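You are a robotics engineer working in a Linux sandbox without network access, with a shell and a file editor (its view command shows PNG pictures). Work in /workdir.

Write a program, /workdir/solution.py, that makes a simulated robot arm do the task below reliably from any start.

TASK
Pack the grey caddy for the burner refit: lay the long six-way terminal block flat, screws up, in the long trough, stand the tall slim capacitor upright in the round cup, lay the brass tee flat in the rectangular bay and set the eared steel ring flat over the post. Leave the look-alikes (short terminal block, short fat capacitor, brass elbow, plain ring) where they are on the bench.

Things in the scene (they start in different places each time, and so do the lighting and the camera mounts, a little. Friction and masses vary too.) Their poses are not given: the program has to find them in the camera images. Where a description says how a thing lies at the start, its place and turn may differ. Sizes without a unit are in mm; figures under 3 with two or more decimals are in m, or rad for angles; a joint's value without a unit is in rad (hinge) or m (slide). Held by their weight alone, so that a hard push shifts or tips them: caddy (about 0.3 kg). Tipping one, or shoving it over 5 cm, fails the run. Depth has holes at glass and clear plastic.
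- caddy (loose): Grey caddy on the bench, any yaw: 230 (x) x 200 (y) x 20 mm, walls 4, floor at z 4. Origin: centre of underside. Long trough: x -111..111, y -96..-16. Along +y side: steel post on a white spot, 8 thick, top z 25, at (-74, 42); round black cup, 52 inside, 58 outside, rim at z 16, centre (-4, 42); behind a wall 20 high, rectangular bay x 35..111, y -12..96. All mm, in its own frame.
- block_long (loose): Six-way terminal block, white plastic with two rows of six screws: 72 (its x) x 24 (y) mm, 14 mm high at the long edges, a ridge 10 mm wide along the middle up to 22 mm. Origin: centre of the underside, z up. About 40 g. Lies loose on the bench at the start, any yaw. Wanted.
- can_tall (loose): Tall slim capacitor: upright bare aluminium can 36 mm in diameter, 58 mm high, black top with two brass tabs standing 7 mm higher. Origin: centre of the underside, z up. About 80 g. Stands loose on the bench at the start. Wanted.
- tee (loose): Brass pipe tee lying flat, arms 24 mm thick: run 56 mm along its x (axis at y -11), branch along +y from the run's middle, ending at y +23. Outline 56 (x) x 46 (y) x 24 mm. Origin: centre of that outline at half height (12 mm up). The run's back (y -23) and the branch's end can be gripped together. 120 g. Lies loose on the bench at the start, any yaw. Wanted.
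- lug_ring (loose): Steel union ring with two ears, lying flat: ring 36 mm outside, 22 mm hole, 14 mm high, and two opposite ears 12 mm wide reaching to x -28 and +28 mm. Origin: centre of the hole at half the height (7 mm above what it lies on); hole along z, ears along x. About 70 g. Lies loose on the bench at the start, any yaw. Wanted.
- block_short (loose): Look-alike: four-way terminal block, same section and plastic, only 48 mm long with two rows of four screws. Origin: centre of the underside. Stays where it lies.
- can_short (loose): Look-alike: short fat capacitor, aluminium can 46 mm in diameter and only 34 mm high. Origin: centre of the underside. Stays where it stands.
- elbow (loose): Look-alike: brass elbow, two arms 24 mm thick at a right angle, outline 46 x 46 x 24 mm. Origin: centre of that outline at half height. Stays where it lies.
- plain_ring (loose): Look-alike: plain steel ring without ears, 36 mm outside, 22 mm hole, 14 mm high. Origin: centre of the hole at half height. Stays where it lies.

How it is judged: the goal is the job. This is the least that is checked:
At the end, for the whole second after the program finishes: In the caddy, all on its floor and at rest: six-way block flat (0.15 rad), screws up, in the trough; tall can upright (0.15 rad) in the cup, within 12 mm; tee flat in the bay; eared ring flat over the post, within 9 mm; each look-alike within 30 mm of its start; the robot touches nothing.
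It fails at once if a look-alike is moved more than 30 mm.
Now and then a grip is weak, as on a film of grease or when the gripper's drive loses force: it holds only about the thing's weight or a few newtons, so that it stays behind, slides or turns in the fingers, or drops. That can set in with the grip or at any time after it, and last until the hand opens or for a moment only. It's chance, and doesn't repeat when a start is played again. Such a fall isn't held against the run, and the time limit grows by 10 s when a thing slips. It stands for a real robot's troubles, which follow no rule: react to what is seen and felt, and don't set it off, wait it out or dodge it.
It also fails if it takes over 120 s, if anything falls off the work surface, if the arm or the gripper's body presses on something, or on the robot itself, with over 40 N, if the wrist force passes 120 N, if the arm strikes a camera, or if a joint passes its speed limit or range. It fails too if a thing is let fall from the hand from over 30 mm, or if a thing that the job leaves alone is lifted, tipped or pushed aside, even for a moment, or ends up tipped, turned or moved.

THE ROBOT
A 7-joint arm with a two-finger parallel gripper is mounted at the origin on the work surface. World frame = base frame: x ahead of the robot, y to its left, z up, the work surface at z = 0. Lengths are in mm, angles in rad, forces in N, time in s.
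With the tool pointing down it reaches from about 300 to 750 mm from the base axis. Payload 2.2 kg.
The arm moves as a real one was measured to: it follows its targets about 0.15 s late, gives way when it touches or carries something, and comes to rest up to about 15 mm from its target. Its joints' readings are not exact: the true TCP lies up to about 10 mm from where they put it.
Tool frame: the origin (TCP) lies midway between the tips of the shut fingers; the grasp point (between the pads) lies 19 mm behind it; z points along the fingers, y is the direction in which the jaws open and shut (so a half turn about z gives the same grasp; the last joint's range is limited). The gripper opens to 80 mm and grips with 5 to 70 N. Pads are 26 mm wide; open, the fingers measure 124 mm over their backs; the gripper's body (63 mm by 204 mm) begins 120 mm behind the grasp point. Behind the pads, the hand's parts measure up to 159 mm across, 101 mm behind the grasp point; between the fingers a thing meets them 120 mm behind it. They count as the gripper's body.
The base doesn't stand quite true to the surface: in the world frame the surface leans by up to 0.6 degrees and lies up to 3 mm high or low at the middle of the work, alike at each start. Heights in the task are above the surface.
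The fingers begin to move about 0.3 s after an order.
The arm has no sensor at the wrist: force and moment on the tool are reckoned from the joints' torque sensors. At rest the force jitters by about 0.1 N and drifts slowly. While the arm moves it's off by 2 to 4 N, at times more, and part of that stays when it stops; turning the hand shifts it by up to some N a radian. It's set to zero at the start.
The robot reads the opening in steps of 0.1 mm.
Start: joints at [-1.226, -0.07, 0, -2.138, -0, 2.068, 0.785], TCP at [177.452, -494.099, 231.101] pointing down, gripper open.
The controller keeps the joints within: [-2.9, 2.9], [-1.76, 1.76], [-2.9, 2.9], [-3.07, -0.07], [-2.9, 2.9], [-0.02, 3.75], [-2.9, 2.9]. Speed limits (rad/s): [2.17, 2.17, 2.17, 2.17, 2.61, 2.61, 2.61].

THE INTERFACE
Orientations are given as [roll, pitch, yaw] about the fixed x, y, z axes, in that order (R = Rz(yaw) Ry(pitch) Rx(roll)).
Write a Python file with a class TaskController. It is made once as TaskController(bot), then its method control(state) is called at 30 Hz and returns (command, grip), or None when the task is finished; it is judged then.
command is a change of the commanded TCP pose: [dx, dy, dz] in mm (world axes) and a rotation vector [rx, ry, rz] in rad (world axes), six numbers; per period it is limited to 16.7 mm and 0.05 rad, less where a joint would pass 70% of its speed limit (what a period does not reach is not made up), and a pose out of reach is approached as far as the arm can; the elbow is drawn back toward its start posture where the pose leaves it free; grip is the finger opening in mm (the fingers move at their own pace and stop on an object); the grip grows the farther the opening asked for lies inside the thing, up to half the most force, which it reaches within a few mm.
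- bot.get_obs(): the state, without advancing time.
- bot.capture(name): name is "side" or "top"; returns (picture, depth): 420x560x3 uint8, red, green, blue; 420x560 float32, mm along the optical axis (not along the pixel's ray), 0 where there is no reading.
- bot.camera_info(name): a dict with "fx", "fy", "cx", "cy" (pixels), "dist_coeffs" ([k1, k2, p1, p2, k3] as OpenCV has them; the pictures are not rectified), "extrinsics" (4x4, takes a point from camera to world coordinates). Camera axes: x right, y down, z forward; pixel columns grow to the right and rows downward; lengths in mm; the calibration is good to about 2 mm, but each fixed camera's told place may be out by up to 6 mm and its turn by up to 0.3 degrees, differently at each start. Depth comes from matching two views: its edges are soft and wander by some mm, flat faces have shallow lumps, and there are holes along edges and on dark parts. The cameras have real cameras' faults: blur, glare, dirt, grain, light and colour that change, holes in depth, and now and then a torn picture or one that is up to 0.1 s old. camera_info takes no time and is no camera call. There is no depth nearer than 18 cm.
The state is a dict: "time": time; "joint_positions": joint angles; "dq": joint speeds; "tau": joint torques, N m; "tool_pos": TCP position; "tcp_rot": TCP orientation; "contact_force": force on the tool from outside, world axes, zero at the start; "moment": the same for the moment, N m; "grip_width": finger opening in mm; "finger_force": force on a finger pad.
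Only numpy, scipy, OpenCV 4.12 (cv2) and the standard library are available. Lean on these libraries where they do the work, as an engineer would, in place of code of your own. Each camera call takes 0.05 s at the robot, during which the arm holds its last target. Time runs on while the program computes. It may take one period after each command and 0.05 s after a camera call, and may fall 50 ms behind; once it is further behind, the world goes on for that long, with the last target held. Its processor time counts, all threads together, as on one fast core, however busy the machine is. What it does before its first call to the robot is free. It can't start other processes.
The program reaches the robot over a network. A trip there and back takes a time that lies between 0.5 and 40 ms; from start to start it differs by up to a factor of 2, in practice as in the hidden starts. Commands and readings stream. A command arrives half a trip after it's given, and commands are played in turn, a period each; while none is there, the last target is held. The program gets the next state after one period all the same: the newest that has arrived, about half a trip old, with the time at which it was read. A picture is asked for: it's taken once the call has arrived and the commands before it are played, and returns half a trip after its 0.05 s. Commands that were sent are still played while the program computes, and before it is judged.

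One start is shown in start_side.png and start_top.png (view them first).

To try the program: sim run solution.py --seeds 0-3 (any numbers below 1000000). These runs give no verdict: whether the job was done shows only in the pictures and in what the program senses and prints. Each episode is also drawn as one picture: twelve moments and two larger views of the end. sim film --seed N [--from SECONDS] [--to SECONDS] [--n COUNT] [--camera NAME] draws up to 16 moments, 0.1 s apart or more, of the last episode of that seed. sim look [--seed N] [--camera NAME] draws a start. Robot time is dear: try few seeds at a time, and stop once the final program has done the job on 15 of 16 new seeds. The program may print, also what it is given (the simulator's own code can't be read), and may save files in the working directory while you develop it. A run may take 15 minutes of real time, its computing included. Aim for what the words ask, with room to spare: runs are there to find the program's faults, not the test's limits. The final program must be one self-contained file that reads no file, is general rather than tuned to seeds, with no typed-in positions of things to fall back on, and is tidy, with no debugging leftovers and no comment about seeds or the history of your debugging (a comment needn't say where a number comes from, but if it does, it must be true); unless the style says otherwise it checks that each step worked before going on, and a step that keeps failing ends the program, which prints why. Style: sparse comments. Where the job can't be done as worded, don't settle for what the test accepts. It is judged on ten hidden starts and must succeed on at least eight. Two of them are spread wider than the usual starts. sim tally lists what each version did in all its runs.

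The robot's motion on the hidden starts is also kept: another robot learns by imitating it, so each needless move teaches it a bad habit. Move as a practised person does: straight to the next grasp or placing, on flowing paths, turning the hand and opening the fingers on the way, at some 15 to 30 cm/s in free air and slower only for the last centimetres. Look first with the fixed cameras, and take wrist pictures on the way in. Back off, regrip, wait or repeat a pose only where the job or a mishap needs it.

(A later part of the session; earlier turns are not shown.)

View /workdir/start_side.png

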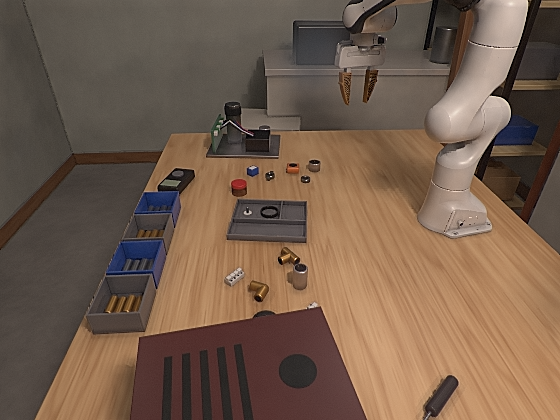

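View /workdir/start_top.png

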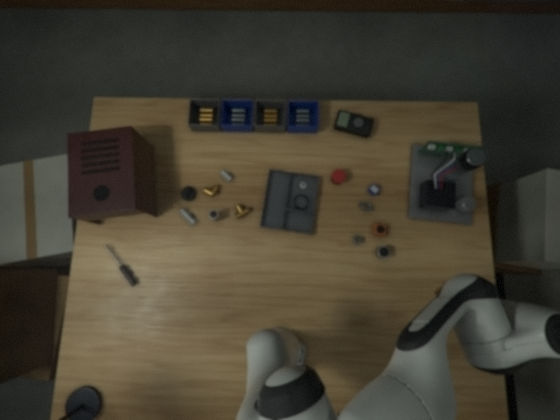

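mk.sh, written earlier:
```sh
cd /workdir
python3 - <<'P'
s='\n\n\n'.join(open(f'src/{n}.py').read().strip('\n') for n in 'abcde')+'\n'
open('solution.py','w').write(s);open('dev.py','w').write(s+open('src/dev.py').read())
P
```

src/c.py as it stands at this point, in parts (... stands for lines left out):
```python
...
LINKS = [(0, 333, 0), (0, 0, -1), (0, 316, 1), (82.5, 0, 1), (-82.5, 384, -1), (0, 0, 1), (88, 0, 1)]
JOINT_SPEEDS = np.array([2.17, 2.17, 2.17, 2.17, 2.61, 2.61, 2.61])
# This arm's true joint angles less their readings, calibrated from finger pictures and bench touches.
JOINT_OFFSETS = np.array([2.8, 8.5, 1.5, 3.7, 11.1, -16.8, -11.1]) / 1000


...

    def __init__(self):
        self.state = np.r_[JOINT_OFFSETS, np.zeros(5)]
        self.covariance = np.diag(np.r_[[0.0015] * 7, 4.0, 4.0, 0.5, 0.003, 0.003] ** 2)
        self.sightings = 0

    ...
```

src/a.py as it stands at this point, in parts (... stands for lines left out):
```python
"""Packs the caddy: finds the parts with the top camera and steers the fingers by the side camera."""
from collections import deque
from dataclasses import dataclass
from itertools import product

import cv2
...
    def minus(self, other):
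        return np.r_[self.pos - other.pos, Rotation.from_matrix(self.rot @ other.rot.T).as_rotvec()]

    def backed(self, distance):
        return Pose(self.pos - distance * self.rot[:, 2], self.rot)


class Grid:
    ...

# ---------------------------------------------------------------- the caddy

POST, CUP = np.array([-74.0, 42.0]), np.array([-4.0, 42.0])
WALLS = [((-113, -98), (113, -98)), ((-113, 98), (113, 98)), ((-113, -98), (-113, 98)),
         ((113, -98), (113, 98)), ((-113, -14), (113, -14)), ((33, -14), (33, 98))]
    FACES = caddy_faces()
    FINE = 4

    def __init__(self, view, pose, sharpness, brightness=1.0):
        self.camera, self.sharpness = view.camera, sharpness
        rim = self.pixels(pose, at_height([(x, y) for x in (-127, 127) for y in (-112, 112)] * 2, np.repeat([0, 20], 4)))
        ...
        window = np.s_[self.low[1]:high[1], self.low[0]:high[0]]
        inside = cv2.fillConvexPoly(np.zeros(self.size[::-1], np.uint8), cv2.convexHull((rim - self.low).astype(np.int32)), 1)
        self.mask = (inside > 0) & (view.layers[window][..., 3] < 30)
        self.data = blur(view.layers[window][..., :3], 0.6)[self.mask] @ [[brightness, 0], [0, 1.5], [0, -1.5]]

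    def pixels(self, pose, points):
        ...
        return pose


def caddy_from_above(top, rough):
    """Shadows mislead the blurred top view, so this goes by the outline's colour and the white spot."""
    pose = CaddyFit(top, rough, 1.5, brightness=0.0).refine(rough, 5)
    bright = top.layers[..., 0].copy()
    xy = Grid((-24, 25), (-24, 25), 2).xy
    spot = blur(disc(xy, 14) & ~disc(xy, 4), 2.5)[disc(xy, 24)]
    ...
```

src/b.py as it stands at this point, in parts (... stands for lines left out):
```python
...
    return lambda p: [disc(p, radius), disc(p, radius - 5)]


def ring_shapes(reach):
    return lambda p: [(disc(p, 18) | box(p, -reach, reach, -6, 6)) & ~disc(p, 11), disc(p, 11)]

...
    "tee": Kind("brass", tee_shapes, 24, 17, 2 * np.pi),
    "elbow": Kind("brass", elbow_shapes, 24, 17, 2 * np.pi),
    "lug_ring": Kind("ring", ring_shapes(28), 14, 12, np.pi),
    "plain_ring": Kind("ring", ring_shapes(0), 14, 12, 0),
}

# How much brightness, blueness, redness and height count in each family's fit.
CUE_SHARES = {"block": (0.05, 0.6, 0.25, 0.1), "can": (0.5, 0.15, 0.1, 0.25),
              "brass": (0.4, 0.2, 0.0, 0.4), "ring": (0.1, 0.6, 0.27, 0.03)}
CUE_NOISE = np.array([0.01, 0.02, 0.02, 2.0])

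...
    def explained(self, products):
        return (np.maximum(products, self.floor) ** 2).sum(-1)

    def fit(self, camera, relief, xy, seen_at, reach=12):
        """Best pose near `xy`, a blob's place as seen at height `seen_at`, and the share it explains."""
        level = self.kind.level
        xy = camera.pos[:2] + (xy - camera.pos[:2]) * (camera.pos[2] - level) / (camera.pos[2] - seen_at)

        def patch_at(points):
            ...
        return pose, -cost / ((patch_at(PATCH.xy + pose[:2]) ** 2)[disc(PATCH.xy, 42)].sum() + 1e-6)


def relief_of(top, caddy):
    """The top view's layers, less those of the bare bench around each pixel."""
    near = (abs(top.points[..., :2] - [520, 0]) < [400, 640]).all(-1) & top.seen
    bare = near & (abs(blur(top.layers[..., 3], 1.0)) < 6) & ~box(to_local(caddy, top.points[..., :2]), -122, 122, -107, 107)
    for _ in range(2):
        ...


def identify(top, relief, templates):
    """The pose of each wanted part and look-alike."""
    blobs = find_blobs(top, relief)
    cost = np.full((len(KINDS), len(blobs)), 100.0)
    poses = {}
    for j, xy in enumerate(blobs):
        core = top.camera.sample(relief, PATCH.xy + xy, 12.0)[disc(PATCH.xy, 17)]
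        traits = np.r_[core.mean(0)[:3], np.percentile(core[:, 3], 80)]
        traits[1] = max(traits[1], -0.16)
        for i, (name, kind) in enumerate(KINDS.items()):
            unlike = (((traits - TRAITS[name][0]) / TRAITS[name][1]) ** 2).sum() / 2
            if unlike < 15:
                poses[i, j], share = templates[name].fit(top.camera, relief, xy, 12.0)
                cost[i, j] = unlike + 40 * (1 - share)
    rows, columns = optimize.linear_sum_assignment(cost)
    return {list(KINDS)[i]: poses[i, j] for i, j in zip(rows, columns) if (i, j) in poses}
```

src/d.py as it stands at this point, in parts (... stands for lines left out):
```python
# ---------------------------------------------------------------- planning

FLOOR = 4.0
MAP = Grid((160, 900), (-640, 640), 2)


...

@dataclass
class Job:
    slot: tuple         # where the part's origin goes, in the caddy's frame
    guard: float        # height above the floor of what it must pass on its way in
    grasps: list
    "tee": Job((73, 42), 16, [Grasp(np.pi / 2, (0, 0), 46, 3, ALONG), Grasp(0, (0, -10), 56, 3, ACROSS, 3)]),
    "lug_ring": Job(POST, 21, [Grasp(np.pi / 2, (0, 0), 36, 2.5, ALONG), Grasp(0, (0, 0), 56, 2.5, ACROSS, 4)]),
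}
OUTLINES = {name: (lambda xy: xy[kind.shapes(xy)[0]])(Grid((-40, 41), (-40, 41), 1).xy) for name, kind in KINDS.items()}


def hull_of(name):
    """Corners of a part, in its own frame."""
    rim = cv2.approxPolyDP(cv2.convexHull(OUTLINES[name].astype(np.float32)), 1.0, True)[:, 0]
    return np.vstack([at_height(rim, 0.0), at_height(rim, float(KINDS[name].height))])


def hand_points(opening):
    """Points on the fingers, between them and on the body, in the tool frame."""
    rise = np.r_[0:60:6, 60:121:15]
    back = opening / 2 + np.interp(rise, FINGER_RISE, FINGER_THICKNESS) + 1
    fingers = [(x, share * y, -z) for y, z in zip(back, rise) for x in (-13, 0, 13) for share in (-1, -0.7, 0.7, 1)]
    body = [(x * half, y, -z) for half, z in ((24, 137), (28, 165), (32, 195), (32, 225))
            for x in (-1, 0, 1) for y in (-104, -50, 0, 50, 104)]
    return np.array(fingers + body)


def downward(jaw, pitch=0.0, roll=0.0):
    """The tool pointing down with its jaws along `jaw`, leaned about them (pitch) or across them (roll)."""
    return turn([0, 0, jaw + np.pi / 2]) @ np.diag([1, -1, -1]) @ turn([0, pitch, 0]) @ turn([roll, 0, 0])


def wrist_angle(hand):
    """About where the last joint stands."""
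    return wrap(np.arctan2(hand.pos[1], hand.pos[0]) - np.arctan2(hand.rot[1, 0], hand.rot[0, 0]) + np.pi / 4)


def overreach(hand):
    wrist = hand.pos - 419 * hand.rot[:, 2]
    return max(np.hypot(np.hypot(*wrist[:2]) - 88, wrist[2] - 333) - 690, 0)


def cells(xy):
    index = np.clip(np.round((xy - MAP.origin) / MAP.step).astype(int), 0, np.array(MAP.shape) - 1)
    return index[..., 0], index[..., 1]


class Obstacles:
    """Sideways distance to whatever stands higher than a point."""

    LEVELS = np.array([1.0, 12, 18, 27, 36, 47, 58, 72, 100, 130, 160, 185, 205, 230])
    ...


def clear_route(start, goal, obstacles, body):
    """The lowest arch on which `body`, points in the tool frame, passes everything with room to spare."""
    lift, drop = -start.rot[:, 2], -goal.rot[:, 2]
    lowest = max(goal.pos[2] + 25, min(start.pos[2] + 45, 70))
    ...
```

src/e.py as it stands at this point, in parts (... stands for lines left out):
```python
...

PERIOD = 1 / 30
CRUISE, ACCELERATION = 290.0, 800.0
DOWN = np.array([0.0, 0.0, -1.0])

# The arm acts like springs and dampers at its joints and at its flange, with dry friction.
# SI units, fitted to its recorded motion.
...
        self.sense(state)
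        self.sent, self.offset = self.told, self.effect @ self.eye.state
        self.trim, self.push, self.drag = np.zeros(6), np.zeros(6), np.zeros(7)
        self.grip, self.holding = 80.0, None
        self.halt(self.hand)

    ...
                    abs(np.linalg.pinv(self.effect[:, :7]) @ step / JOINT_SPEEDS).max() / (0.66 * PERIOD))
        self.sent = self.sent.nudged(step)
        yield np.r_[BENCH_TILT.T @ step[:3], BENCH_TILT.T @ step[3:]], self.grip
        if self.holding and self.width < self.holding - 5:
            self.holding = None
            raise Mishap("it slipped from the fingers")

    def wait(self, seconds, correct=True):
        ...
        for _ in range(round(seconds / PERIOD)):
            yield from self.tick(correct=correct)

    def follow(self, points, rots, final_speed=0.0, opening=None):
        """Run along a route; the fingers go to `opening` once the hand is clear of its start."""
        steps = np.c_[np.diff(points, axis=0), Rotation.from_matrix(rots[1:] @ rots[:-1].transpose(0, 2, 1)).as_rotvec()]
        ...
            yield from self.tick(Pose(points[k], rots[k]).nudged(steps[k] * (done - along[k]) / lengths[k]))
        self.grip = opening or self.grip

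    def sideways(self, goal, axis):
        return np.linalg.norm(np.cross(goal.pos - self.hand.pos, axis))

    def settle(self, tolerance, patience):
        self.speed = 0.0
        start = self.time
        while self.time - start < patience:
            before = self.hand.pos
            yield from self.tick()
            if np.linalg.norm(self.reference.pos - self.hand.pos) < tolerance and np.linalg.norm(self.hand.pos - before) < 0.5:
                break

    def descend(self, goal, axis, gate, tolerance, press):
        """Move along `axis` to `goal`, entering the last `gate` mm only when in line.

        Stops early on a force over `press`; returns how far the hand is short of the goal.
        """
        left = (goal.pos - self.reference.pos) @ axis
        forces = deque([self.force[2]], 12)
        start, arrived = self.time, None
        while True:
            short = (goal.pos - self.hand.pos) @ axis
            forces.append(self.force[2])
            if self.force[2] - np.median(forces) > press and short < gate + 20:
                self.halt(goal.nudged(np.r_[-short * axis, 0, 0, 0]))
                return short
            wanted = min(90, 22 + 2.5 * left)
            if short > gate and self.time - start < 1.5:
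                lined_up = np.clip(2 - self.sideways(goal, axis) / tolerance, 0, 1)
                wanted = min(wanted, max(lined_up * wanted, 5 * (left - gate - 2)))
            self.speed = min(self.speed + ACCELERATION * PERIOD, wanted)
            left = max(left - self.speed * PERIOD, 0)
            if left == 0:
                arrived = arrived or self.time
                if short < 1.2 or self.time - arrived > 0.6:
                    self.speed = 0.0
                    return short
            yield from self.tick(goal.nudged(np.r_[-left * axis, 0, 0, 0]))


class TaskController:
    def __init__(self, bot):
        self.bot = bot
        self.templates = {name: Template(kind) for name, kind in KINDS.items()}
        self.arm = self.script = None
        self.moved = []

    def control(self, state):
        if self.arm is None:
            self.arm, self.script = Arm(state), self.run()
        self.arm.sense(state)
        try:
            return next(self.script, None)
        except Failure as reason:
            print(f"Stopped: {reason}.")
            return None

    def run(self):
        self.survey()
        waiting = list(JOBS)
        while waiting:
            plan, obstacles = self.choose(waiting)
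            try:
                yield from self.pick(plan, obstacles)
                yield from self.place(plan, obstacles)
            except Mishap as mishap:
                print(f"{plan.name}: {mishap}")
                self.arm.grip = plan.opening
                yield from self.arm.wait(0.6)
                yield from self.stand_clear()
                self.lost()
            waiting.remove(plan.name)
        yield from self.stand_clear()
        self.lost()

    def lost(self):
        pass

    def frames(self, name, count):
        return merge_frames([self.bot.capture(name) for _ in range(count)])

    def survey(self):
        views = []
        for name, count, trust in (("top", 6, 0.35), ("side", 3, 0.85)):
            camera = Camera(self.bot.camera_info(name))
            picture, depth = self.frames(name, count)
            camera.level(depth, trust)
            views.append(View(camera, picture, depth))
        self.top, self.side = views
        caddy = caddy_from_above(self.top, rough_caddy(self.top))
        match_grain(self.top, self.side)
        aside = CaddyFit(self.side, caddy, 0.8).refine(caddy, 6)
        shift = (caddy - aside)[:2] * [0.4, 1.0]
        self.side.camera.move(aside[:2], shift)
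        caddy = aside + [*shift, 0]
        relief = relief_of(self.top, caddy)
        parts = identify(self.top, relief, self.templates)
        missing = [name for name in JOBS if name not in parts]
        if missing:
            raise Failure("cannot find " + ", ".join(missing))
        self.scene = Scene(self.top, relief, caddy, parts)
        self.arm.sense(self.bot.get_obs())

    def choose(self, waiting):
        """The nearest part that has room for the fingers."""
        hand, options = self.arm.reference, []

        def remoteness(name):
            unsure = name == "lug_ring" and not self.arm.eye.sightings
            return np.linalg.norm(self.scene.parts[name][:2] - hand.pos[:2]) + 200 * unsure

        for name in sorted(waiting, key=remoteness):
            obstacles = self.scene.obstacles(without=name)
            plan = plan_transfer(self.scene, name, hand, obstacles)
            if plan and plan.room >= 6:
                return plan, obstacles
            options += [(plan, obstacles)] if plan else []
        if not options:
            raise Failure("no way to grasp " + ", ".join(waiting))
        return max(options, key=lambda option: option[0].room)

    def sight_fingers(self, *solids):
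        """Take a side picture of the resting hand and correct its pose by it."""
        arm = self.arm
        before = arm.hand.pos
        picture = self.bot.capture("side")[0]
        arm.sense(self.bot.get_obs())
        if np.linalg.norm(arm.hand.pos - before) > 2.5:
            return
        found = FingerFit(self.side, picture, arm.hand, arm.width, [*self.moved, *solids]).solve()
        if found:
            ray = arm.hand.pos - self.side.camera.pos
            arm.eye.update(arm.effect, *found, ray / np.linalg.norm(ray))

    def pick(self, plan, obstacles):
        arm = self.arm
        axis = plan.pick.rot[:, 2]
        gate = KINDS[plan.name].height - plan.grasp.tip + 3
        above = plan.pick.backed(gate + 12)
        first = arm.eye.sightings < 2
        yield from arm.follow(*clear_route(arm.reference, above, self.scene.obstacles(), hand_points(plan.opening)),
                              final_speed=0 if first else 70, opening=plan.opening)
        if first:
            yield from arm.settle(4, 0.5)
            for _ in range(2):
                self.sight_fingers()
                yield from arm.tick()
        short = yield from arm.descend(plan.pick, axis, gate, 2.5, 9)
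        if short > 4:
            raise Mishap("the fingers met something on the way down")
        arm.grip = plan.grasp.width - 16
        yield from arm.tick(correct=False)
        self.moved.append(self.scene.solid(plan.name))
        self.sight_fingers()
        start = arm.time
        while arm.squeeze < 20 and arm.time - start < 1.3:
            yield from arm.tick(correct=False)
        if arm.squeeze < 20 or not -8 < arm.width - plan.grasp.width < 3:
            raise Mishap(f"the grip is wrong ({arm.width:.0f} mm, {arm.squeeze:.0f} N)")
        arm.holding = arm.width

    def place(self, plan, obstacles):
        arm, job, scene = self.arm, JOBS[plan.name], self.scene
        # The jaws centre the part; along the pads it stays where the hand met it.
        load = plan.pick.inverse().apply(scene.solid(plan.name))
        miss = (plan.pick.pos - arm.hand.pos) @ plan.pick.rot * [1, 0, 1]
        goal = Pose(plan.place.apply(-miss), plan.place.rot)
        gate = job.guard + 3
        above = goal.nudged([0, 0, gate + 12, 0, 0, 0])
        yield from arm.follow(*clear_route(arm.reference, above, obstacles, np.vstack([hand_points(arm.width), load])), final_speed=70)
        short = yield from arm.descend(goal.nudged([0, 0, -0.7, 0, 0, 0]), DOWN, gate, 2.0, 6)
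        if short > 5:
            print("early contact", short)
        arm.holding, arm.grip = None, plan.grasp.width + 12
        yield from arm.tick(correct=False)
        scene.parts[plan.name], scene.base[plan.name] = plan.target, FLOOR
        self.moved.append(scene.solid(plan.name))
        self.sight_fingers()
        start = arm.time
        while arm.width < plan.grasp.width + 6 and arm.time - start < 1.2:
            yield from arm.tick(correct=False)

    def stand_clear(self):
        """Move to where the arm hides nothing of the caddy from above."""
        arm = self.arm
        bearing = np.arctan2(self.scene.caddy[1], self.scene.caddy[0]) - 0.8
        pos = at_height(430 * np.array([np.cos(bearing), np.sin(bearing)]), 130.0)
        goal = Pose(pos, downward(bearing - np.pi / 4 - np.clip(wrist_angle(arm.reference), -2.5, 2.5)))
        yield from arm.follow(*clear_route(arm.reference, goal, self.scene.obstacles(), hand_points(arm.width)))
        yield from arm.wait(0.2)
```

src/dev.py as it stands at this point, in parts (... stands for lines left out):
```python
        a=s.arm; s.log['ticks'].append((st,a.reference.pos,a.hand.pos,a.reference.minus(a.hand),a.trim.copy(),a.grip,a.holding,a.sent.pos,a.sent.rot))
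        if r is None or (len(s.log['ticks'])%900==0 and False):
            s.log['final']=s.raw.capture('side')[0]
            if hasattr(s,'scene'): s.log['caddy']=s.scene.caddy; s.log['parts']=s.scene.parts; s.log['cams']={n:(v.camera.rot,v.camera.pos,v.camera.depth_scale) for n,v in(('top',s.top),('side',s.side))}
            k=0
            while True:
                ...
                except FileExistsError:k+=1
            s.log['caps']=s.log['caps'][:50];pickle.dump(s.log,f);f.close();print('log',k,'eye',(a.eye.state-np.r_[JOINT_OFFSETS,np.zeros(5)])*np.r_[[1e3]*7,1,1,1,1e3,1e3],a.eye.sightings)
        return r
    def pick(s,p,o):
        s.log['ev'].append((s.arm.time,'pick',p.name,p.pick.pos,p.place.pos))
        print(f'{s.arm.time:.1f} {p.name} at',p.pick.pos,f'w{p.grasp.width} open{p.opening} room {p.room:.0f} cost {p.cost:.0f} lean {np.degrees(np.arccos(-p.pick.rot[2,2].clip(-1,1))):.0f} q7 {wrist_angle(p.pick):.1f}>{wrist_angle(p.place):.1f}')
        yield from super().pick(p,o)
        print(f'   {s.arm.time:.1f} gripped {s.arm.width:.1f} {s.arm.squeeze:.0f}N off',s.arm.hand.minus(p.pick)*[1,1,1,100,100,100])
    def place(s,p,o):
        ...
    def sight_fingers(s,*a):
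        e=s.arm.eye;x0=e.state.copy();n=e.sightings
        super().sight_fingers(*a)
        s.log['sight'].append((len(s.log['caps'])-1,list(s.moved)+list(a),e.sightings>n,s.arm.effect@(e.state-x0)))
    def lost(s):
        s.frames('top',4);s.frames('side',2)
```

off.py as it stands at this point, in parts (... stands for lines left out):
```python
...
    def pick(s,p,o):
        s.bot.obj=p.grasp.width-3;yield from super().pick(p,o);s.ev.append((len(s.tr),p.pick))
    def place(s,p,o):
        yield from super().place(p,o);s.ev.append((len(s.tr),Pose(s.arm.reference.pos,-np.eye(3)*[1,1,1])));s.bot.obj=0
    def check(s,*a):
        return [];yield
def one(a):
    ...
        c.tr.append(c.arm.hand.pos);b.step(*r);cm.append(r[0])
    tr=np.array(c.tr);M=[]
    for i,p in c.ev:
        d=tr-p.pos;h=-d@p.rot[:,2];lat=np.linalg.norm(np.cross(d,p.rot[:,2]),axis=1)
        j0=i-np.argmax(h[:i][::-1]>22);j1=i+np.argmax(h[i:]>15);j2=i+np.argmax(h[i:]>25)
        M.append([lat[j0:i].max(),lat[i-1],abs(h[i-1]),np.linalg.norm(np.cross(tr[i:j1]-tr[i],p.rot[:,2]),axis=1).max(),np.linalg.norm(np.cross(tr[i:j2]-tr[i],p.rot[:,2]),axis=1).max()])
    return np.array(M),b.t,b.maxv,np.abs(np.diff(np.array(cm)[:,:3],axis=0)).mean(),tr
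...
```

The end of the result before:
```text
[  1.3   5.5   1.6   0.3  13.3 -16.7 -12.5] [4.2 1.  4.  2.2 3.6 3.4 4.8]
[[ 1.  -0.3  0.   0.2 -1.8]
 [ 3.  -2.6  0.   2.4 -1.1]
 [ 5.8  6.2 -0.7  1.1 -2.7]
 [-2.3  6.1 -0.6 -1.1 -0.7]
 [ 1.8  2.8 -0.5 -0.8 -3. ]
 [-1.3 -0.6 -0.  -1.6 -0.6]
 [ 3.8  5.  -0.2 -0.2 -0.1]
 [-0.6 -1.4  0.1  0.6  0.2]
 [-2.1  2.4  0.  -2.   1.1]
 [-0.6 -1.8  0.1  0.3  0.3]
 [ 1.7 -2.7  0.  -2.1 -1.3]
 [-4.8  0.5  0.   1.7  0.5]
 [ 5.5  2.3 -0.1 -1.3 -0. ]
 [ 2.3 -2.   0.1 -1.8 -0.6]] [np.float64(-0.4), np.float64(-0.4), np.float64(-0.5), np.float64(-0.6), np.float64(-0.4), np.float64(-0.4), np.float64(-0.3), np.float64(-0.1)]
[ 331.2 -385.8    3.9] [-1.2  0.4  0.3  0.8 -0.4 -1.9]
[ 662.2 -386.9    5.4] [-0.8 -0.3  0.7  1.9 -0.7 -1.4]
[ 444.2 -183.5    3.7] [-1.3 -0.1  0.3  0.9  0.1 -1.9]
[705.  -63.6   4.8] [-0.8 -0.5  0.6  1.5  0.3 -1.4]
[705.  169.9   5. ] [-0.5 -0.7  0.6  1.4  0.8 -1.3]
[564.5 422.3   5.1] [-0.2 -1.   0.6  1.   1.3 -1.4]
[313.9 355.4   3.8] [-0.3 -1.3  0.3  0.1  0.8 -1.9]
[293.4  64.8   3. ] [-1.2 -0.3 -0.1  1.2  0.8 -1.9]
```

```bash
cd /workdir; export OMP_NUM_THREADS=1 OPENBLAS_NUM_THREADS=1; 
python3 - <<'E'
s=open('src/c.py').read()
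s=s.replace("[2.8, 8.5, 1.5, 3.7, 11.1, -16.8, -11.1]","[1.3, 5.5, 1.6, 0.3, 13.3, -16.7, -12.5]").replace("[0.0015] * 7, 4.0, 4.0, 0.5, 0.003, 0.003]","[0.001] * 7, 3.5, 3.5, 0.3, 0.0025, 0.002]")
open('src/c.py','w').write(s)
s=open('src/a.py').read()
s=s.replace('''    def backed(self, distance):
        return Pose(self.pos - distance * self.rot[:, 2], self.rot)
''','''    def way_out(self):
        """The direction nearest to up in which a hand slides off what is between its jaws."""
        up = [0, 0, 1] - self.rot[2, 1] * self.rot[:, 1]
        return up / np.linalg.norm(up)

    def backed(self, distance):
        return Pose(self.pos + distance * self.way_out(), self.rot)
''')
s=s.replace("sharpness, brightness=1.0):","sharpness, brightness=1.0, ignore=None):")
s=s.replace("        self.data = blur(","        if ignore is not None:\n            self.mask &= ~ignore[window]\n        self.data = blur(")
s=s.replace('''def caddy_from_above(top, rough):
    """Shadows mislead the blurred top view, so this goes by the outline's colour and the white spot."""
    pose = CaddyFit(top, rough, 1.5, brightness=0.0).refine(rough, 5)
''','''def caddy_by_colour(top, rough, ignore=None):
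    """Shadows mislead the blurred top view, so this leaves brightness out."""
    return CaddyFit(top, rough, 1.5, 0.0, ignore).refine(rough, 5)


def caddy_from_above(top, rough):
    """Blends the outline's place with the white spot's."""
    pose = caddy_by_colour(top, rough)
''')
open('src/a.py','w').write(s)

s=open('src/b.py').read()
s=s.replace('''    "plain_ring": Kind("ring", ring_shapes(0), 14, 12, 0),
''','''    "plain_ring": Kind("ring", ring_shapes(0), 14, 12, 0),
    "can_fallen": Kind("roll", fallen_can_shapes, 36, 26, np.pi),
''')
s=s.replace("def ring_shapes",'''def fallen_can_shapes(p):
    return [box(p, -30, 30, -18, 18), box(p, -29, 29, -8, 8)]


def ring_shapes''')
s=s.replace('''"ring": (0.1, 0.6, 0.27, 0.03)}''','''"ring": (0.1, 0.6, 0.27, 0.03), "roll": (0.15, 0.25, 0.1, 0.5)}''')
s=s.replace("np.full((len(KINDS), len(blobs))","np.full((len(TRAITS), len(blobs))").replace("for i, (name, kind) in enumerate(KINDS.items()):","for i, (name, (typical, spread)) in enumerate(TRAITS.items()):").replace("(traits - TRAITS[name][0]) / TRAITS[name][1]","(traits - typical) / spread").replace("list(KINDS)[i]","list(TRAITS)[i]")
s=s.replace("        traits[1] = max(traits[1], -0.16)\n","        traits[1] = max(traits[1], BRASS_TRAITS[0][1])\n")
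s=s.replace("def fit(self, camera, relief, xy, seen_at, reach=12):","def fit(self, camera, relief, xy, seen_at, base=0.0, reach=12):").replace("level = self.kind.level\n","level = base + self.kind.level\n")
s=s.replace('''

def relief_of(''','''

OUTLINES = {name: (lambda xy: xy[kind.shapes(xy)[0]])(Grid((-40, 41), (-40, 41), 1).xy) for name, kind in KINDS.items()}


def hull_of(shape):
    """Corners of a part, in its own frame."""
    rim = cv2.approxPolyDP(cv2.convexHull(OUTLINES[shape].astype(np.float32)), 1.0, True)[:, 0]
    return np.vstack([at_height(rim, 0.0), at_height(rim, float(KINDS[shape].height))])


@dataclass
class Lie:
    """How a part lies: the shape it shows, its (x, y, yaw) and the height it rests at."""

    shape: str
    pose: np.ndarray
    base: float = 0.0

    def solid(self):
        return Pose.flat(self.pose, self.base).apply(hull_of(self.shape))

    def outline(self):
        return to_world(self.pose, OUTLINES[self.shape])

    def frame(self):
        """The part's own frame, from its underside. A fallen can has its top along x."""
        flat = Pose.flat(self.pose, self.base)
        return flat @ Pose(np.array([-29.0, 0, 18]), turn([0, np.pi / 2, 0])) if self.shape == "can_fallen" else flat


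def pixels_of(camera, lies, margin):
    mask = np.zeros((420, 560), np.uint8)
    for lie in lies:
        cv2.fillConvexPoly(mask, cv2.convexHull(np.round(camera.project(lie.solid())).astype(np.int32)), 1)
    return cv2.dilate(mask, cv2.getStructuringElement(cv2.MORPH_ELLIPSE, (2 * margin + 1,) * 2)) > 0


def relief_of(''')
s=s.replace('"""The pose of each wanted part and look-alike."""','"""How each wanted part and look-alike lies."""').replace("{list(TRAITS)[i]: poses[i, j] for i, j in zip(rows, columns) if (i, j) in poses}","{names[i]: Lie(names[i], poses[i, j]) for i, j in zip(rows, columns) if (i, j) in poses}").replace("    poses = {}\n","    names, poses = list(TRAITS), {}\n")
s+='''

# The range of mean heights that the depth picture gives over each shape's outline when it lies flat.
SEEN_HEIGHTS = {"block_long": (9, 17.5), "can_tall": (35, 60), "tee": (11, 22), "lug_ring": (4, 11.5), "can_fallen": (18, 34)}


class SecondLook:
    """A later top view, less the start's view without the wanted parts; only they stand out in it."""

    def __init__(self, start, start_caddy, start_lies, view, caddy, templates):
        self.camera, self.templates = view.camera, templates
        arm = ndimage.binary_dilation((view.layers[..., 3] > 100) | (start.layers[..., 3] > 100), iterations=4)
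        self.hidden = arm | ndimage.binary_opening(~view.seen, iterations=2)
        was = pixels_of(self.camera, start_lies, 4)
        bare = ~was & ndimage.binary_erosion(abs(blur(start.layers[..., 3], 1.0)) < 5, iterations=2)
        empty = np.where(was[..., None], masked_blur(start.layers, bare, 5), start.layers)
        rays = self.camera.cloud(np.ones(was.shape, np.float32)) - self.camera.pos
        ground = self.camera.pos[:2] + rays[..., :2] * ((8 - self.camera.pos[2]) / rays[..., 2:])
        local = to_local(start_caddy, ground)
        marks = disc(local, 24, POST) | disc(local, 36, CUP)
        empty[marks, :3] = masked_blur(start.layers, ~marks & box(local, -105, 25, -5, 90), 5)[marks, :3]

        changed = ndimage.binary_dilation(abs(blur(view.layers[..., 3] - start.layers[..., 3], 1.0)) > 5, iterations=3)
        before, after = caddy_by_colour(start, start_caddy, changed), caddy_by_colour(view, caddy, changed | arm)
        self.caddy = start_caddy
        if (abs(after - before) > [3, 3, 0.025]).any():
            self.caddy = start_caddy + after - before
            near = box(to_local(self.caddy, ground), -125, 125, -110, 110) | box(local, -125, 125, -110, 110)
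            empty[near] = self.camera.sample(empty, to_world(start_caddy, to_local(self.caddy, ground)), 8.0)[near]
        relief = view.layers - empty
        still = ndimage.binary_erosion((abs(blur(relief[..., 3], 1.0)) < 4) & ~self.hidden, iterations=2)
        self.relief = np.where(self.hidden[..., None], 0, relief - masked_blur(relief, still, 7))

    def sees(self, lie):
        return self.hidden[pixels_of(self.camera, [lie], 1)].mean() < 0.1

    def examine(self, shape, xy, seen_at, others):
        """The best fit of a shape near `xy`, its mean height and the share of the picture it explains."""
        relief = np.where(pixels_of(self.camera, others, 1)[..., None], 0, self.relief)
        base = FLOOR if box(to_local(self.caddy, xy), -113, 113, -98, 98) else 0.0
        pose, share = self.templates[shape].fit(self.camera, relief, xy, seen_at, base)
        lie = Lie(shape, pose, base)
        return lie, self.camera.sample(relief, lie.outline()[None], base + KINDS[shape].level)[..., 3].mean(), share

    def search(self, shapes, others):
        """The likeliest (lie, mean height) of a lost part, or None."""
        relief = np.where(pixels_of(self.camera, others, 3)[..., None], 0, self.relief)
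        layers = self.camera.sample(relief, WORK.xy, 15.0)
        strength = blur(np.clip(layers[..., 3], -10, 25) / 20 + np.minimum(abs(layers[..., 1] - layers[..., 2]), 0.3), 3.0)
        peaks = (strength == ndimage.maximum_filter(strength, 11)) & (strength > 0.17)
        best, found = 0.0, None
        for xy, shape in product(WORK.xy[peaks][np.argsort(-strength[peaks])[:3]], shapes):
            lie, height, share = self.examine(shape, xy, 15.0, others)
            low, high = SEEN_HEIGHTS[shape]
            score = share * (1 if height <= high else 0.6) * min(height / low, 1.5)
            if height >= low and score > best:
                best, found = score, (lie, height)
        return found


def black_end(lie, views):
    """A fallen can's lie, turned so that its x points to the black top. Each camera judges the end it sees."""
    votes = 0.0
    for view, sign in product(views, (1, -1)):
        face = Pose.flat(lie.pose, lie.base).apply(np.array([(29 * sign, y, 18 + z) for y, z in circle((0, 0), 7, 12)]))
        toward = view.camera.pos - face[0]
        facing = sign * toward[:2] @ rot2(lie.pose[2])[:, 0] / np.linalg.norm(toward)
        uv = view.camera.project(face)[None]
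        if facing > 0.1 and np.median(lookup(view.layers, uv)[..., 3]) < lie.base + 45:
            around = view.camera.sample(view.layers, to_world(lie.pose, circle((0, 0), 55))[None])[..., 0]
            votes += sign * facing * (np.median(around) - np.median(lookup(view.layers, uv)[..., 0]) - 0.6)
    return Lie(lie.shape, lie.pose + [0, 0, np.pi * (votes < 0)], lie.base)
'''
open('src/b.py','w').write(s)
s=open('src/a.py').read()
s=s.replace("POST, CUP =","FLOOR = 4.0\nPOST, CUP =");open('src/a.py','w').write(s)
E
cat > src/d.py <<'E'
# ---------------------------------------------------------------- planning

MAP = Grid((160, 900), (-640, 640), 2)


@dataclass
class Grasp:
    jaw: float          # direction of the jaws in the part's frame
    centre: tuple       # in the part's frame
    width: float
    tip: float          # height of the fingertips above the part's underside
    turns: tuple        # the part's yaws in the caddy that leave the fingers room
    cost: float = 0.0


@dataclass
class Job:
    slot: tuple         # where the part's origin goes, in the caddy's frame
    leeway: tuple       # how far from there it still is in its place
    guard: float        # height above the floor of the wall, rim or post it must get past


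JOBS = {
    "block_long": Job((0, -56), (80, 31), 16),
    "can_tall": Job(CUP, (12, 12), 12),
    "tee": Job((73, 42), (19, 35), 16),
    "lug_ring": Job(POST, (12, 12), 21),
}
ALONG, ACROSS, ANY = (0, np.pi), (np.pi / 2, -np.pi / 2), tuple(np.arange(12) * np.pi / 6)
GRASPS = {
    "block_long": [Grasp(np.pi / 2, (x, 0), 24, 3, ALONG, abs(x) / 8) for x in (0, -10, 10, -20, 20)],
    "can_tall": [Grasp(jaw / 2, (0, 0), 36, 20, ANY) for jaw in ANY],
    "can_fallen": [Grasp(np.pi / 2, (9, 0), 36, 10, ANY)],
    "tee": [Grasp(np.pi / 2, (0, 0), 46, 3, ALONG), Grasp(0, (0, -10), 56, 3, ACROSS, 3)],
    "lug_ring": [Grasp(np.pi / 2, (0, 0), 36, 2.5, ALONG), Grasp(0, (0, 0), 56, 2.5, ACROSS, 4)],
}


@cache
def hand_points(opening):
    """Points on the fingers, the body and the wrist, in the tool frame."""
    rise = np.r_[0:60:6, 60:121:15]
    back = opening / 2 + np.interp(rise, FINGER_RISE, FINGER_THICKNESS) + 1
    fingers = [(x, share * y, -z) for y, z in zip(back, rise) for x in (-13, 0, 13) for share in (-1, -0.7, 0.7, 1)]
    body = [(x * half, y, -z) for half, z in ((24, 137), (28, 165), (32, 195), (32, 225))
            for x in (-1, 0, 1) for y in (-104, -50, 0, 50, 104)]
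    wrist = [(x, y, -z) for z in (250, 330, 420) for x, y in circle((0, 0), 75, 8)]
    return np.array(fingers + body + wrist)


def downward(jaw, pitch=0.0, roll=0.0):
    """The tool pointing down with its jaws along `jaw`, leaned about them (pitch) or across them (roll)."""
    return turn([0, 0, jaw + np.pi / 2]) @ np.diag([1, -1, -1]) @ turn([0, pitch, 0]) @ turn([roll, 0, 0])


def wrist_of(hand):
    return hand.pos - 419 * hand.rot[:, 2]


def bearing(point):
    return np.arctan2(point[1], point[0])


def wrist_angle(hand):
    """About where the last joint stands."""
    return wrap(bearing(wrist_of(hand)) - bearing(hand.rot[:, 0]) + np.pi / 4)


def awkwardness(hand):
    """Zero where the arm reaches with ease; grows as it is stretched, folded or twisted to its limits."""
    wrist = wrist_of(hand)
    radius, lean = np.hypot(*wrist[:2]), np.arccos(min(-hand.rot[2, 2], 1))
    return (max(np.hypot(radius - 88, wrist[2] - 333) - 690, 0) + max(300 + 60 * lean - radius, 0) / 3
            + 300 * max(abs(wrist_angle(hand)) - 2.6 + 0.5 * lean, 0) + 300 * max(lean - 1.1, 0))


def cells(xy):
    index = np.clip(np.round((xy - MAP.origin) / MAP.step).astype(int), 0, np.array(MAP.shape) - 1)
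    return index[..., 0], index[..., 1]


class Obstacles:
    """Sideways distance to whatever stands higher than a point."""

    LEVELS = np.array([1.0, 12, 18, 21, 27, 36, 47, 58, 72, 100, 130, 160, 185, 205, 230])

    def __init__(self, heights):
        self.distance = np.array([cv2.distanceTransform((heights <= level).astype(np.uint8), cv2.DIST_L2, 3)
                                  for level in self.LEVELS])

    def clearance(self, points):
        level = np.maximum(np.searchsorted(self.LEVELS, points[..., 2], "right") - 1, 0)
        return float(self.distance[(level, *cells(points[..., :2]))].min()) * MAP.step - 1


class Scene:
    """The caddy's pose, how the wanted parts lie, and a height map of everything that stays."""

    def __init__(self, top, relief, caddy, lies):
        self.caddy, self.parts = caddy, {name: lies[name] for name in JOBS}
        height = blur(top.layers[..., 3], 0.7)
        solid = (height > 8) | (height > 4.5) & (abs(relief[..., 1] - relief[..., 2]) > 0.15)
        solid = ndimage.binary_opening(solid & ~pixels_of(top.camera, lies.values(), 3), np.ones((2, 2)))
        arm = ndimage.binary_dilation(top.layers[..., 3] > 215, iterations=4)
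        points = top.points[solid & top.seen & ~arm]
        points = points[box(points, 164, 896, -636, 636) & ~box(to_local(caddy, points[:, :2]), -126, 126, -111, 111)]
        self.fixed = np.zeros(MAP.shape, np.float32)
        np.maximum.at(self.fixed, cells(points[:, :2]), points[:, 2] + 2)
        self.fixed = cv2.morphologyEx(self.fixed, cv2.MORPH_CLOSE, np.ones((5, 5)))
        for name in lies.keys() - JOBS.keys():
            self.fixed[cells(lies[name].outline())] = KINDS[name].height

    def others(self, name):
        return [lie for other, lie in self.parts.items() if other != name]

    def obstacles(self, without=None):
        heights = self.fixed.copy()
        heights[cells(to_world(self.caddy, circle(CUP, 28, 150)))] = 16
        for a, b in WALLS:
            heights[cells(to_world(self.caddy, Grid((a[0] - 1, b[0] + 2), (a[1] - 1, b[1] + 2), 1).xy))] = 20
        if without != "lug_ring":
            heights[cells(to_world(self.caddy, circle(POST, 3)))] = 25
        for lie in self.others(without):
            heights[cells(lie.outline())] = lie.base + KINDS[lie.shape].height
        return Obstacles(heights)

    def in_place(self, name):
        lie, job = self.parts[name], JOBS[name]
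        near = (abs(to_local(self.caddy, lie.pose[:2]) - job.slot) <= job.leeway).all()
        return near and lie.shape == name and lie.base == FLOOR


@dataclass
class Plan:
    name: str
    grasp: Grasp
    pick: Pose
    place: Pose
    target: Lie
    opening: float
    room: float
    cost: float


def stances(shape):
    """Tiers of (pitch, roll, rise) for the hand; the second is for where the first has no room."""
    if shape == "can_fallen":
        return [[(sign * pitch, 0, 0) for pitch in (0.8, 0.65, 0.5, 1.0) for sign in (-1, 1)]]
    rolls = (0, -0.14, 0.14, -0.26, 0.26) if shape == "block_long" else (0,)
    rises = {"can_tall": (15,), "lug_ring": ()}.get(shape, (6,))
    leans = [(pitch, roll, 0) for pitch in (0, -0.25, 0.25, -0.45, 0.45) for roll in rolls if pitch or roll]
    return [[(0, 0, 0)], [(0, 0, rise) for rise in rises] + leans]


def plan_transfer(scene, name, hand, obstacles):
    """The grasp and placing with the best mix of room for the fingers and little turning."""
    lie, best = scene.parts[name], None
    for tier in stances(lie.shape):
        for (pitch, roll, rise), grasp, gap, flip in product(tier, GRASPS[lie.shape], (20, 14, 10), (0, np.pi)):
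            cost = grasp.cost + (20 - gap) ** 2 / 12 + 14 * abs(pitch) * (lie.shape == name) + 40 * abs(roll) + rise / 2
            if best and cost > best.cost:
                continue
            opening = grasp.width + gap
            rot = downward(lie.pose[2] + grasp.jaw + flip, pitch, roll)
            tip = max(grasp.tip + rise, 2 + 13 * abs(np.sin(pitch)) + opening / 2 * abs(np.sin(roll)))
            pads = at_height(to_world(lie.pose, grasp.centre), lie.base + tip + 8)
            pick = Pose(pads - 8 * rot[:, 2] / rot[2, 2], rot)
            room = min(obstacles.clearance(pick.backed(d).apply(hand_points(opening))) for d in ((0, 25) if roll else (0,)))
            cost += 2 * max(12 - room, 0) + 6 * max(4 - room, 0) + abs(wrist_angle(pick) - wrist_angle(hand)) + awkwardness(pick)
            if best and cost > best.cost:
                continue
            held = lie.frame().inverse() @ pick
            for yaw in grasp.turns:
                target = Lie(name, np.r_[to_world(scene.caddy, JOBS[name].slot), scene.caddy[2] + yaw], FLOOR)
                place = target.frame() @ held
                total = cost + abs(wrist_angle(place) - wrist_angle(pick)) + awkwardness(place) + 8 * (1 + place.rot[2, 2])
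                if best and total > best.cost:
                    continue
                total += 2 * max(6 - obstacles.clearance(place.apply(hand_points(grasp.width + 12))), 0)
                if best is None or total < best.cost:
                    best = Plan(name, grasp, pick, place, target, opening, room, total)
        if best.cost < 12:
            break
    return best


def route(start, goal, height):
    """Positions and orientations along an arch: up to `height`, across while the hand turns, and down."""
    rise, fall = (p.way_out() * max(height - p.pos[2], 0) / p.way_out()[2] for p in (start, goal))
    first, second = start.pos + rise, goal.pos + fall
    length = np.linalg.norm(second - first) + 1e-6
    bend = min(0.4 * length, 90) * (second - first) / length
    before, after = (v * min(1, 45 / (np.linalg.norm(v) + 1e-6)) for v in (rise, fall))
    u = np.linspace(0, 1, 16)[:, None]
    corners = np.vstack([start.pos, first - (1 - u) ** 2 * before + u**2 * bend,
                         second - (1 - u) ** 2 * bend - u**2 * after, goal.pos])
    along = np.r_[0, np.cumsum(np.linalg.norm(np.diff(corners, axis=0), axis=1) + 1e-6)]
    steps = np.linspace(0, along[-1], max(int(along[-1] / 3), 12))
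    points = np.stack([np.interp(steps, along, corners[:, k]) for k in range(3)], 1)
    share = np.clip((steps - along[4]) / (along[-4] - along[4]), 0, 1)
    share = (share + share**2 * (3 - 2 * share)) / 2
    flip = np.diag([1, -1, -1])
    angles = np.array([Rotation.from_matrix(p.rot @ flip).as_euler("ZYX") for p in (start, goal)])
    angles[:, 0] = [bearing(wrist_of(p)) + np.pi / 4 - wrist_angle(p) for p in (start, goal)]
    return points, Rotation.from_euler("ZYX", angles[0] + share[:, None] * (angles[1] - angles[0])).as_matrix() @ flip


def clear_route(start, goal, obstacles, body, entry=25.0):
    """The lowest arch on which `body`, points in the tool frame, passes everything with room to spare."""
    lowest = max(goal.pos[2] + entry, min(start.pos[2] + 45, 70))
    for height in lowest + 12 * np.arange(12):
        points, rots = route(start, goal, height)
        sunk = points[:, None] + body @ rots.transpose(0, 2, 1) - [0, 0, 10]
        away = np.minimum(*(np.linalg.norm(np.cross(points - p.pos, p.way_out()), axis=1) for p in (start, goal)))
        if all(obstacles.clearance(sunk[part]) > need for part, need in ((away > 25, 12), (away > 8, 2)) if part.any()):
            break
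    return points, rots
E
python3 - <<'E'
s=open('src/a.py').read().replace("from itertools","from functools import cache\nfrom itertools");open('src/a.py','w').write(s)
s=open('src/e.py').read()
s=s[:s.index("    def sideways")]+'''    def settle(self, tolerance, patience):
        self.speed = 0.0
        start = self.time
        while self.time - start < patience:
            before = self.hand.pos
            yield from self.tick()
            if np.linalg.norm(self.reference.pos - self.hand.pos) < tolerance and np.linalg.norm(self.hand.pos - before) < 0.5:
                break

    def descend(self, goal, gate, tolerance, press):
        """Come down on `goal`, entering the last `gate` mm only when in line with it.

        Stops early on a force over `press`; returns how far the hand is short of the goal.
        """
        up = goal.way_out()
        left = (self.reference.pos - goal.pos) @ up
        forces = deque([self.force[2]], 15)
        start, arrived = self.time, None
        while True:
            short = (self.hand.pos - goal.pos) @ up
            forces.append(self.force[2])
            if self.force[2] - np.median(forces) > press and short < gate + 20:
                self.halt(goal.backed(short))
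                return short
            wanted = min(90, 22 + 2.5 * left)
            if short > gate and self.time - start < 1.5:
                lined_up = np.clip(2 - np.linalg.norm(np.cross(goal.pos - self.hand.pos, up)) / tolerance, 0, 1)
                wanted = min(wanted, max(lined_up * wanted, 5 * (left - gate - 2)))
            self.speed = min(self.speed + ACCELERATION * PERIOD, wanted)
            left = max(left - self.speed * PERIOD, 0)
            if left == 0:
                arrived = arrived or self.time
                if short < 1.2 or self.time - arrived > 0.6:
                    self.speed = 0.0
                    return short
            yield from self.tick(goal.backed(left))

    def shift(self, goal):
        yield from self.follow(np.linspace(self.reference.pos, goal.pos, 12), np.array([goal.rot] * 12))

    def close(self, width):
        """Close on a part; true if the grip is firm and as wide as the part."""
        self.grip, start = width - 16, self.time
        while self.squeeze < 20 and self.width > self.grip + 1 and self.time - start < 1.2:
            yield from self.tick(correct=self.width > width + 4)
        return self.squeeze >= 20 and -9 < self.width - width < 4

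    def open(self, opening):
        self.holding, self.grip, self.speed, start = False, opening, 0.0, self.time
        while self.width < opening - 6:
            if self.time - start > 2:
                raise Failure("the fingers do not open")
            yield from self.tick(correct=False)


# ---------------------------------------------------------------- the job

TRIES = 4
DEADLINE = 108.0


class TaskController:
    def __init__(self, bot):
        self.bot = bot
        self.templates = {name: Template(kind) for name, kind in KINDS.items()}
        self.arm = self.script = None
        self.disturbed = []

    def control(self, state):
        if self.arm is None:
            self.arm, self.script = Arm(state), self.run()
        self.arm.sense(state)
        try:
            return next(self.script, None)
        except Failure as reason:
            print(f"Stopped: {reason}.")
            return None

    def run(self):
        self.survey()
        tries = dict.fromkeys(JOBS, 0)
        while waiting := [name for name in JOBS if not self.scene.in_place(name)]:
            hopeful = [name for name in waiting if tries[name] < TRIES]
            if not hopeful or self.arm.time > DEADLINE:
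                raise Failure(f"out of {'time' if hopeful else 'tries'} with {', '.join(waiting)} not in place")
            plan, obstacles = self.choose(hopeful)
            tries[plan.name] += 1
            try:
                yield from self.pick(plan)
                yield from self.place(plan, obstacles)
            except Mishap as mishap:
                print(f"{plan.name}: {mishap}; looking again.")
                yield from self.review(self.arm.hand.pos, [plan.name])
            else:
                if len(waiting) == 1:
                    yield from self.review(self.scene.caddy, list(JOBS))
        print("All four parts are seen in place.")

    def frames(self, name, count):
        return merge_frames([self.bot.capture(name) for _ in range(count)])

    def survey(self):
        """Line both cameras up with the bench and with each other, and find the caddy and the parts."""
        views = []
        for name, count, trust in (("top", 6, 0.35), ("side", 3, 0.85)):
            camera = Camera(self.bot.camera_info(name))
            picture, depth = self.frames(name, count)
            camera.level(depth, trust)
            views.append(View(camera, picture, depth))
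        self.top, self.side = views
        above = caddy_from_above(self.top, rough_caddy(self.top))
        match_grain(self.top, self.side)
        aside = CaddyFit(self.side, above, 0.8).refine(above, 6)
        shift = (above - aside)[:2] * [0.4, 1.0]
        self.side.camera.move(aside[:2], shift)
        caddy = aside + [*shift, 0]
        relief = relief_of(self.top, caddy)
        lies = identify(self.top, relief, self.templates)
        if missing := [name for name in JOBS if name not in lies]:
            raise Failure("cannot find " + ", ".join(missing))
        self.scene = Scene(self.top, relief, caddy, lies)
        self.start = caddy, list(self.scene.parts.values())
        self.arm.sense(self.bot.get_obs())

    def choose(self, names):
        """The nearest part that has room for the fingers. The ring, the tightest fit, waits for a finger sighting."""
        hand, options = self.arm.reference, []

        def remoteness(name):
            unsure = name == "lug_ring" and not self.arm.eye.sightings
            return np.linalg.norm(self.scene.parts[name].pose[:2] - hand.pos[:2]) + 200 * unsure

        for name in sorted(names, key=remoteness):
            obstacles = self.scene.obstacles(without=name)
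            plan = plan_transfer(self.scene, name, hand, obstacles)
            if plan.room >= 6 and plan.cost < 40:
                return plan, obstacles
            options.append((plan, obstacles))
        plan, obstacles = min(options, key=lambda option: option[0].cost)
        if max(awkwardness(plan.pick), awkwardness(plan.place)) > 40:
            raise Failure(f"{plan.name} is out of reach")
        return plan, obstacles

    def sight_fingers(self):
        """Take a side picture of the resting, unloaded fingers and correct the hand's pose by it."""
        arm = self.arm
        before = arm.hand.pos
        picture = self.bot.capture("side")[0]
        arm.sense(self.bot.get_obs())
        if np.linalg.norm(arm.hand.pos - before) > 2.5:
            return
        if found := FingerFit(self.side, picture, arm.hand, arm.width, self.disturbed).solve():
            ray = arm.hand.pos - self.side.camera.pos
            arm.eye.update(arm.effect, *found, ray / np.linalg.norm(ray))

    def pick(self, plan):
        arm, lie = self.arm, self.scene.parts[plan.name]
        gate = lie.base + KINDS[lie.shape].height - plan.pick.pos[2] + 3
        unsure = arm.eye.sightings < 2
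        path = clear_route(arm.reference, plan.pick.backed(gate + 12), self.scene.obstacles(), hand_points(plan.opening))
        yield from arm.follow(*path, final_speed=0 if unsure else 70, opening=plan.opening)
        if unsure:
            yield from arm.settle(4, 0.5)
            for _ in range(2):
                self.sight_fingers()
                yield from arm.tick()
        if (yield from arm.descend(plan.pick, gate, 2.5, 9)) > 6:
            raise Mishap("the fingers met something on the way down")
        # The fingers take a moment to start closing, which leaves time for a picture.
        arm.grip = plan.grasp.width - 16
        yield from arm.tick()
        self.disturbed.append(lie.solid())
        self.sight_fingers()
        for _ in range(2):
            if (yield from arm.close(plan.grasp.width)):
                arm.holding = True
                return
            width, squeeze = arm.width, arm.squeeze
            yield from arm.open(plan.opening)
            if not -9 < width - plan.grasp.width < 4:
                break
        raise Mishap(f"no good grip ({width:.0f} mm, {squeeze:.0f} N)")

    def place(self, plan, obstacles):
        arm, guard = self.arm, JOBS[plan.name].guard
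        body = np.vstack([hand_points(plan.grasp.width), plan.pick.inverse().apply(self.scene.parts[plan.name].solid())])
        # The jaws centre the part; along the pads it stays where the hand met it.
        miss = (arm.hand.pos - plan.pick.pos) @ plan.pick.rot * [1, 0, 1]
        seat = Pose(plan.place.apply(miss), plan.place.rot).backed(-0.7)
        yield from arm.follow(*clear_route(arm.reference, seat.backed(guard + 15), obstacles, body), final_speed=70)
        short = yield from arm.descend(seat, guard + 3, 2.0, 6)
        # Stopping at the height of the rim, wall or post means the part stands on it.
        along = np.cross(seat.rot[:, 1], [0, 0, 1])
        for offset in (along, -along, seat.rot[:, 1], -seat.rot[:, 1], np.zeros(3)):
            if abs(short - guard) > 4:
                break
            goal = Pose(seat.pos + 7 * offset * [1, 1, 0], seat.rot)
            yield from arm.shift(arm.reference.backed(6))
            yield from arm.shift(goal.backed(guard + 8))
            short = yield from arm.descend(goal, guard + 3, 2.0, 6)
        yield from arm.open(plan.grasp.width + 12)
        self.scene.parts[plan.name] = plan.target
        self.disturbed.append(plan.target.solid())
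        if short > 6:
            raise Mishap(f"it touched down {short:.0f} mm early")

    def stand_aside(self, heading):
        arm = self.arm
        goal = Pose(at_height(430 * rot2(heading)[:, 0], 115.0), downward(heading - np.pi / 4 - np.clip(wrist_angle(arm.reference), -2.4, 2.4)))
        yield from arm.follow(*clear_route(arm.reference, goal, self.scene.obstacles(), hand_points(round(arm.width)), entry=0))
        yield from arm.settle(15, 0.3)

    def review(self, spot, names):
        """Move out of the top camera's way and see how the parts `names`, last known near `spot`, lie now."""
        scene, toward = self.scene, bearing(spot)
        side = -np.sign(toward) if abs(toward) > 0.25 else np.sign(bearing(self.arm.hand.pos) - toward) or -1
        for heading in np.clip([toward + 0.8 * side, toward - 0.9 * side, -1.3], -1.3, 1.3):
            yield from self.stand_aside(heading)
            view = View(self.top.camera, *self.frames("top", 4))
            look = SecondLook(self.top, *self.start, view, scene.caddy, self.templates)
            scene.caddy = look.caddy
            names = [name for name in names if not self.confirm(look, name)]
            names = [name for name in names if not self.recover(look, view, name, names)]
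            self.arm.sense(self.bot.get_obs())
            if not names:
                return
        raise Failure("lost sight of " + ", ".join(names))

    def confirm(self, look, name):
        """True if the part lies flat where it was last known."""
        known = self.scene.parts[name]
        if known.shape != name or not look.sees(known):
            return False
        lie, height, _ = look.examine(name, known.pose[:2], known.base + KINDS[name].level, self.scene.others(name))
        low, high = SEEN_HEIGHTS[name]
        if not low <= height <= high or np.linalg.norm(lie.pose[:2] - known.pose[:2]) > 11:
            return False
        self.scene.parts[name] = lie
        return True

    def recover(self, look, view, name, lost):
        """True if the part is found anywhere."""
        others = [lie for other, lie in self.scene.parts.items() if other not in lost]
        found = look.search((name, "can_fallen") if name == "can_tall" else (name,), others)
        if not found or not look.sees(found[0]):
            return False
        lie, height = found
        if height > SEEN_HEIGHTS[lie.shape][1]:
            lie.base += height - np.mean(SEEN_HEIGHTS[lie.shape])
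        if lie.shape == "can_fallen":
            lie = black_end(lie, [view, View(self.side.camera, *self.frames("side", 3))])
        self.scene.parts[name] = lie
        self.disturbed.append(lie.solid())
        return True
'''
s=s.replace("self.grip, self.holding = 80.0, None","self.grip, self.holding = 80.0, False")
s=s.replace('''        if self.holding and self.width < self.holding - 5:
            self.holding = None
''','''        if self.holding and self.width < self.grip + 3:
            self.holding, self.speed = False, 0.0
''')
a=s.index("    def wait(");b=s.index("    def follow(");s=s[:a]+s[b:]
s=s.replace("DOWN = np.array([0.0, 0.0, -1.0])\n","")
open('src/e.py','w').write(s)
s=open('src/dev.py').read()
s=s.replace("def pick(s,p,o):","def pick(s,p):").replace("super().pick(p,o)","super().pick(p)").replace("s.log['parts']=s.scene.parts","s.log['parts']={n:l.pose for n,l in s.scene.parts.items()}")
s=s.replace("list(s.moved)+list(a)","list(s.disturbed)")
s=s[:s.index("    def lost")]+'''    def confirm(s,look,n):
        k=s.scene.parts[n];r=super().confirm(look,n);l=s.scene.parts[n]
        print(f'   confirm {n} {r}',l.pose[:2]-k.pose[:2],'caddy moved' if look.caddy is not s.start[0] else '',end=';' if n!='lug_ring' else '\\n');return r
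    def recover(s,look,v,n,lost):
        r=super().recover(look,v,n,lost);l=s.scene.parts[n];print(f'   {s.arm.time:.1f} recover {n} {r}',l.shape,l.pose,l.base,'in caddy frame',to_local(s.scene.caddy,l.pose[:2]));return r
'''
open('src/dev.py','w').write(s)
s=open('off.py').read()
s=s.replace("def pick(s,p,o):","def pick(s,p):").replace("super().pick(p,o)","super().pick(p)").replace("def check(s,*a):","def review(s,*a):").replace("Pose(s.arm.reference.pos,-np.eye(3)*[1,1,1])","Pose(s.arm.reference.pos,p.place.rot)").replace("p.rot[:,2]","-p.way_out()").replace("h=-d@-p.way_out()","h=d@p.way_out()")
open('off.py','w').write(s)
E
rm -f data/s[0-9]*.pkl; sh mk.sh; python3 off.py "[{},dict(leak=1,nudge=4),dict(leak=.7,nudge=4),dict(nudge=1),dict(leak=.85,nudge=4,play=.004),dict(ki=3.2)]" | grep -v All
```

```text
multiprocessing.pool.RemoteTraceback: 
"""
Traceback (most recent call last):
  File "/workdir/off.py", line 49, in one
    j0=i-np.argmax(h[:i][::-1]>22);j1=i+np.argmax(h[i:]>15);j2=i+np.argmax(h[i:]>25)
                                        ~~~~~~~~~^^^^^^^^^^
ValueError: attempt to get argmax of an empty sequence
"""

The above exception was the direct cause of the following exception:

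Traceback (most recent call last):
  File "/workdir/off.py", line 56, in <module>
    R=pool.map(one,[(k,{**base,**t}) for k in (0,1,2,3,5,6,8,24)]);M=np.vstack([r[0] for r in R])
ValueError: attempt to get argmax of an empty sequence
```

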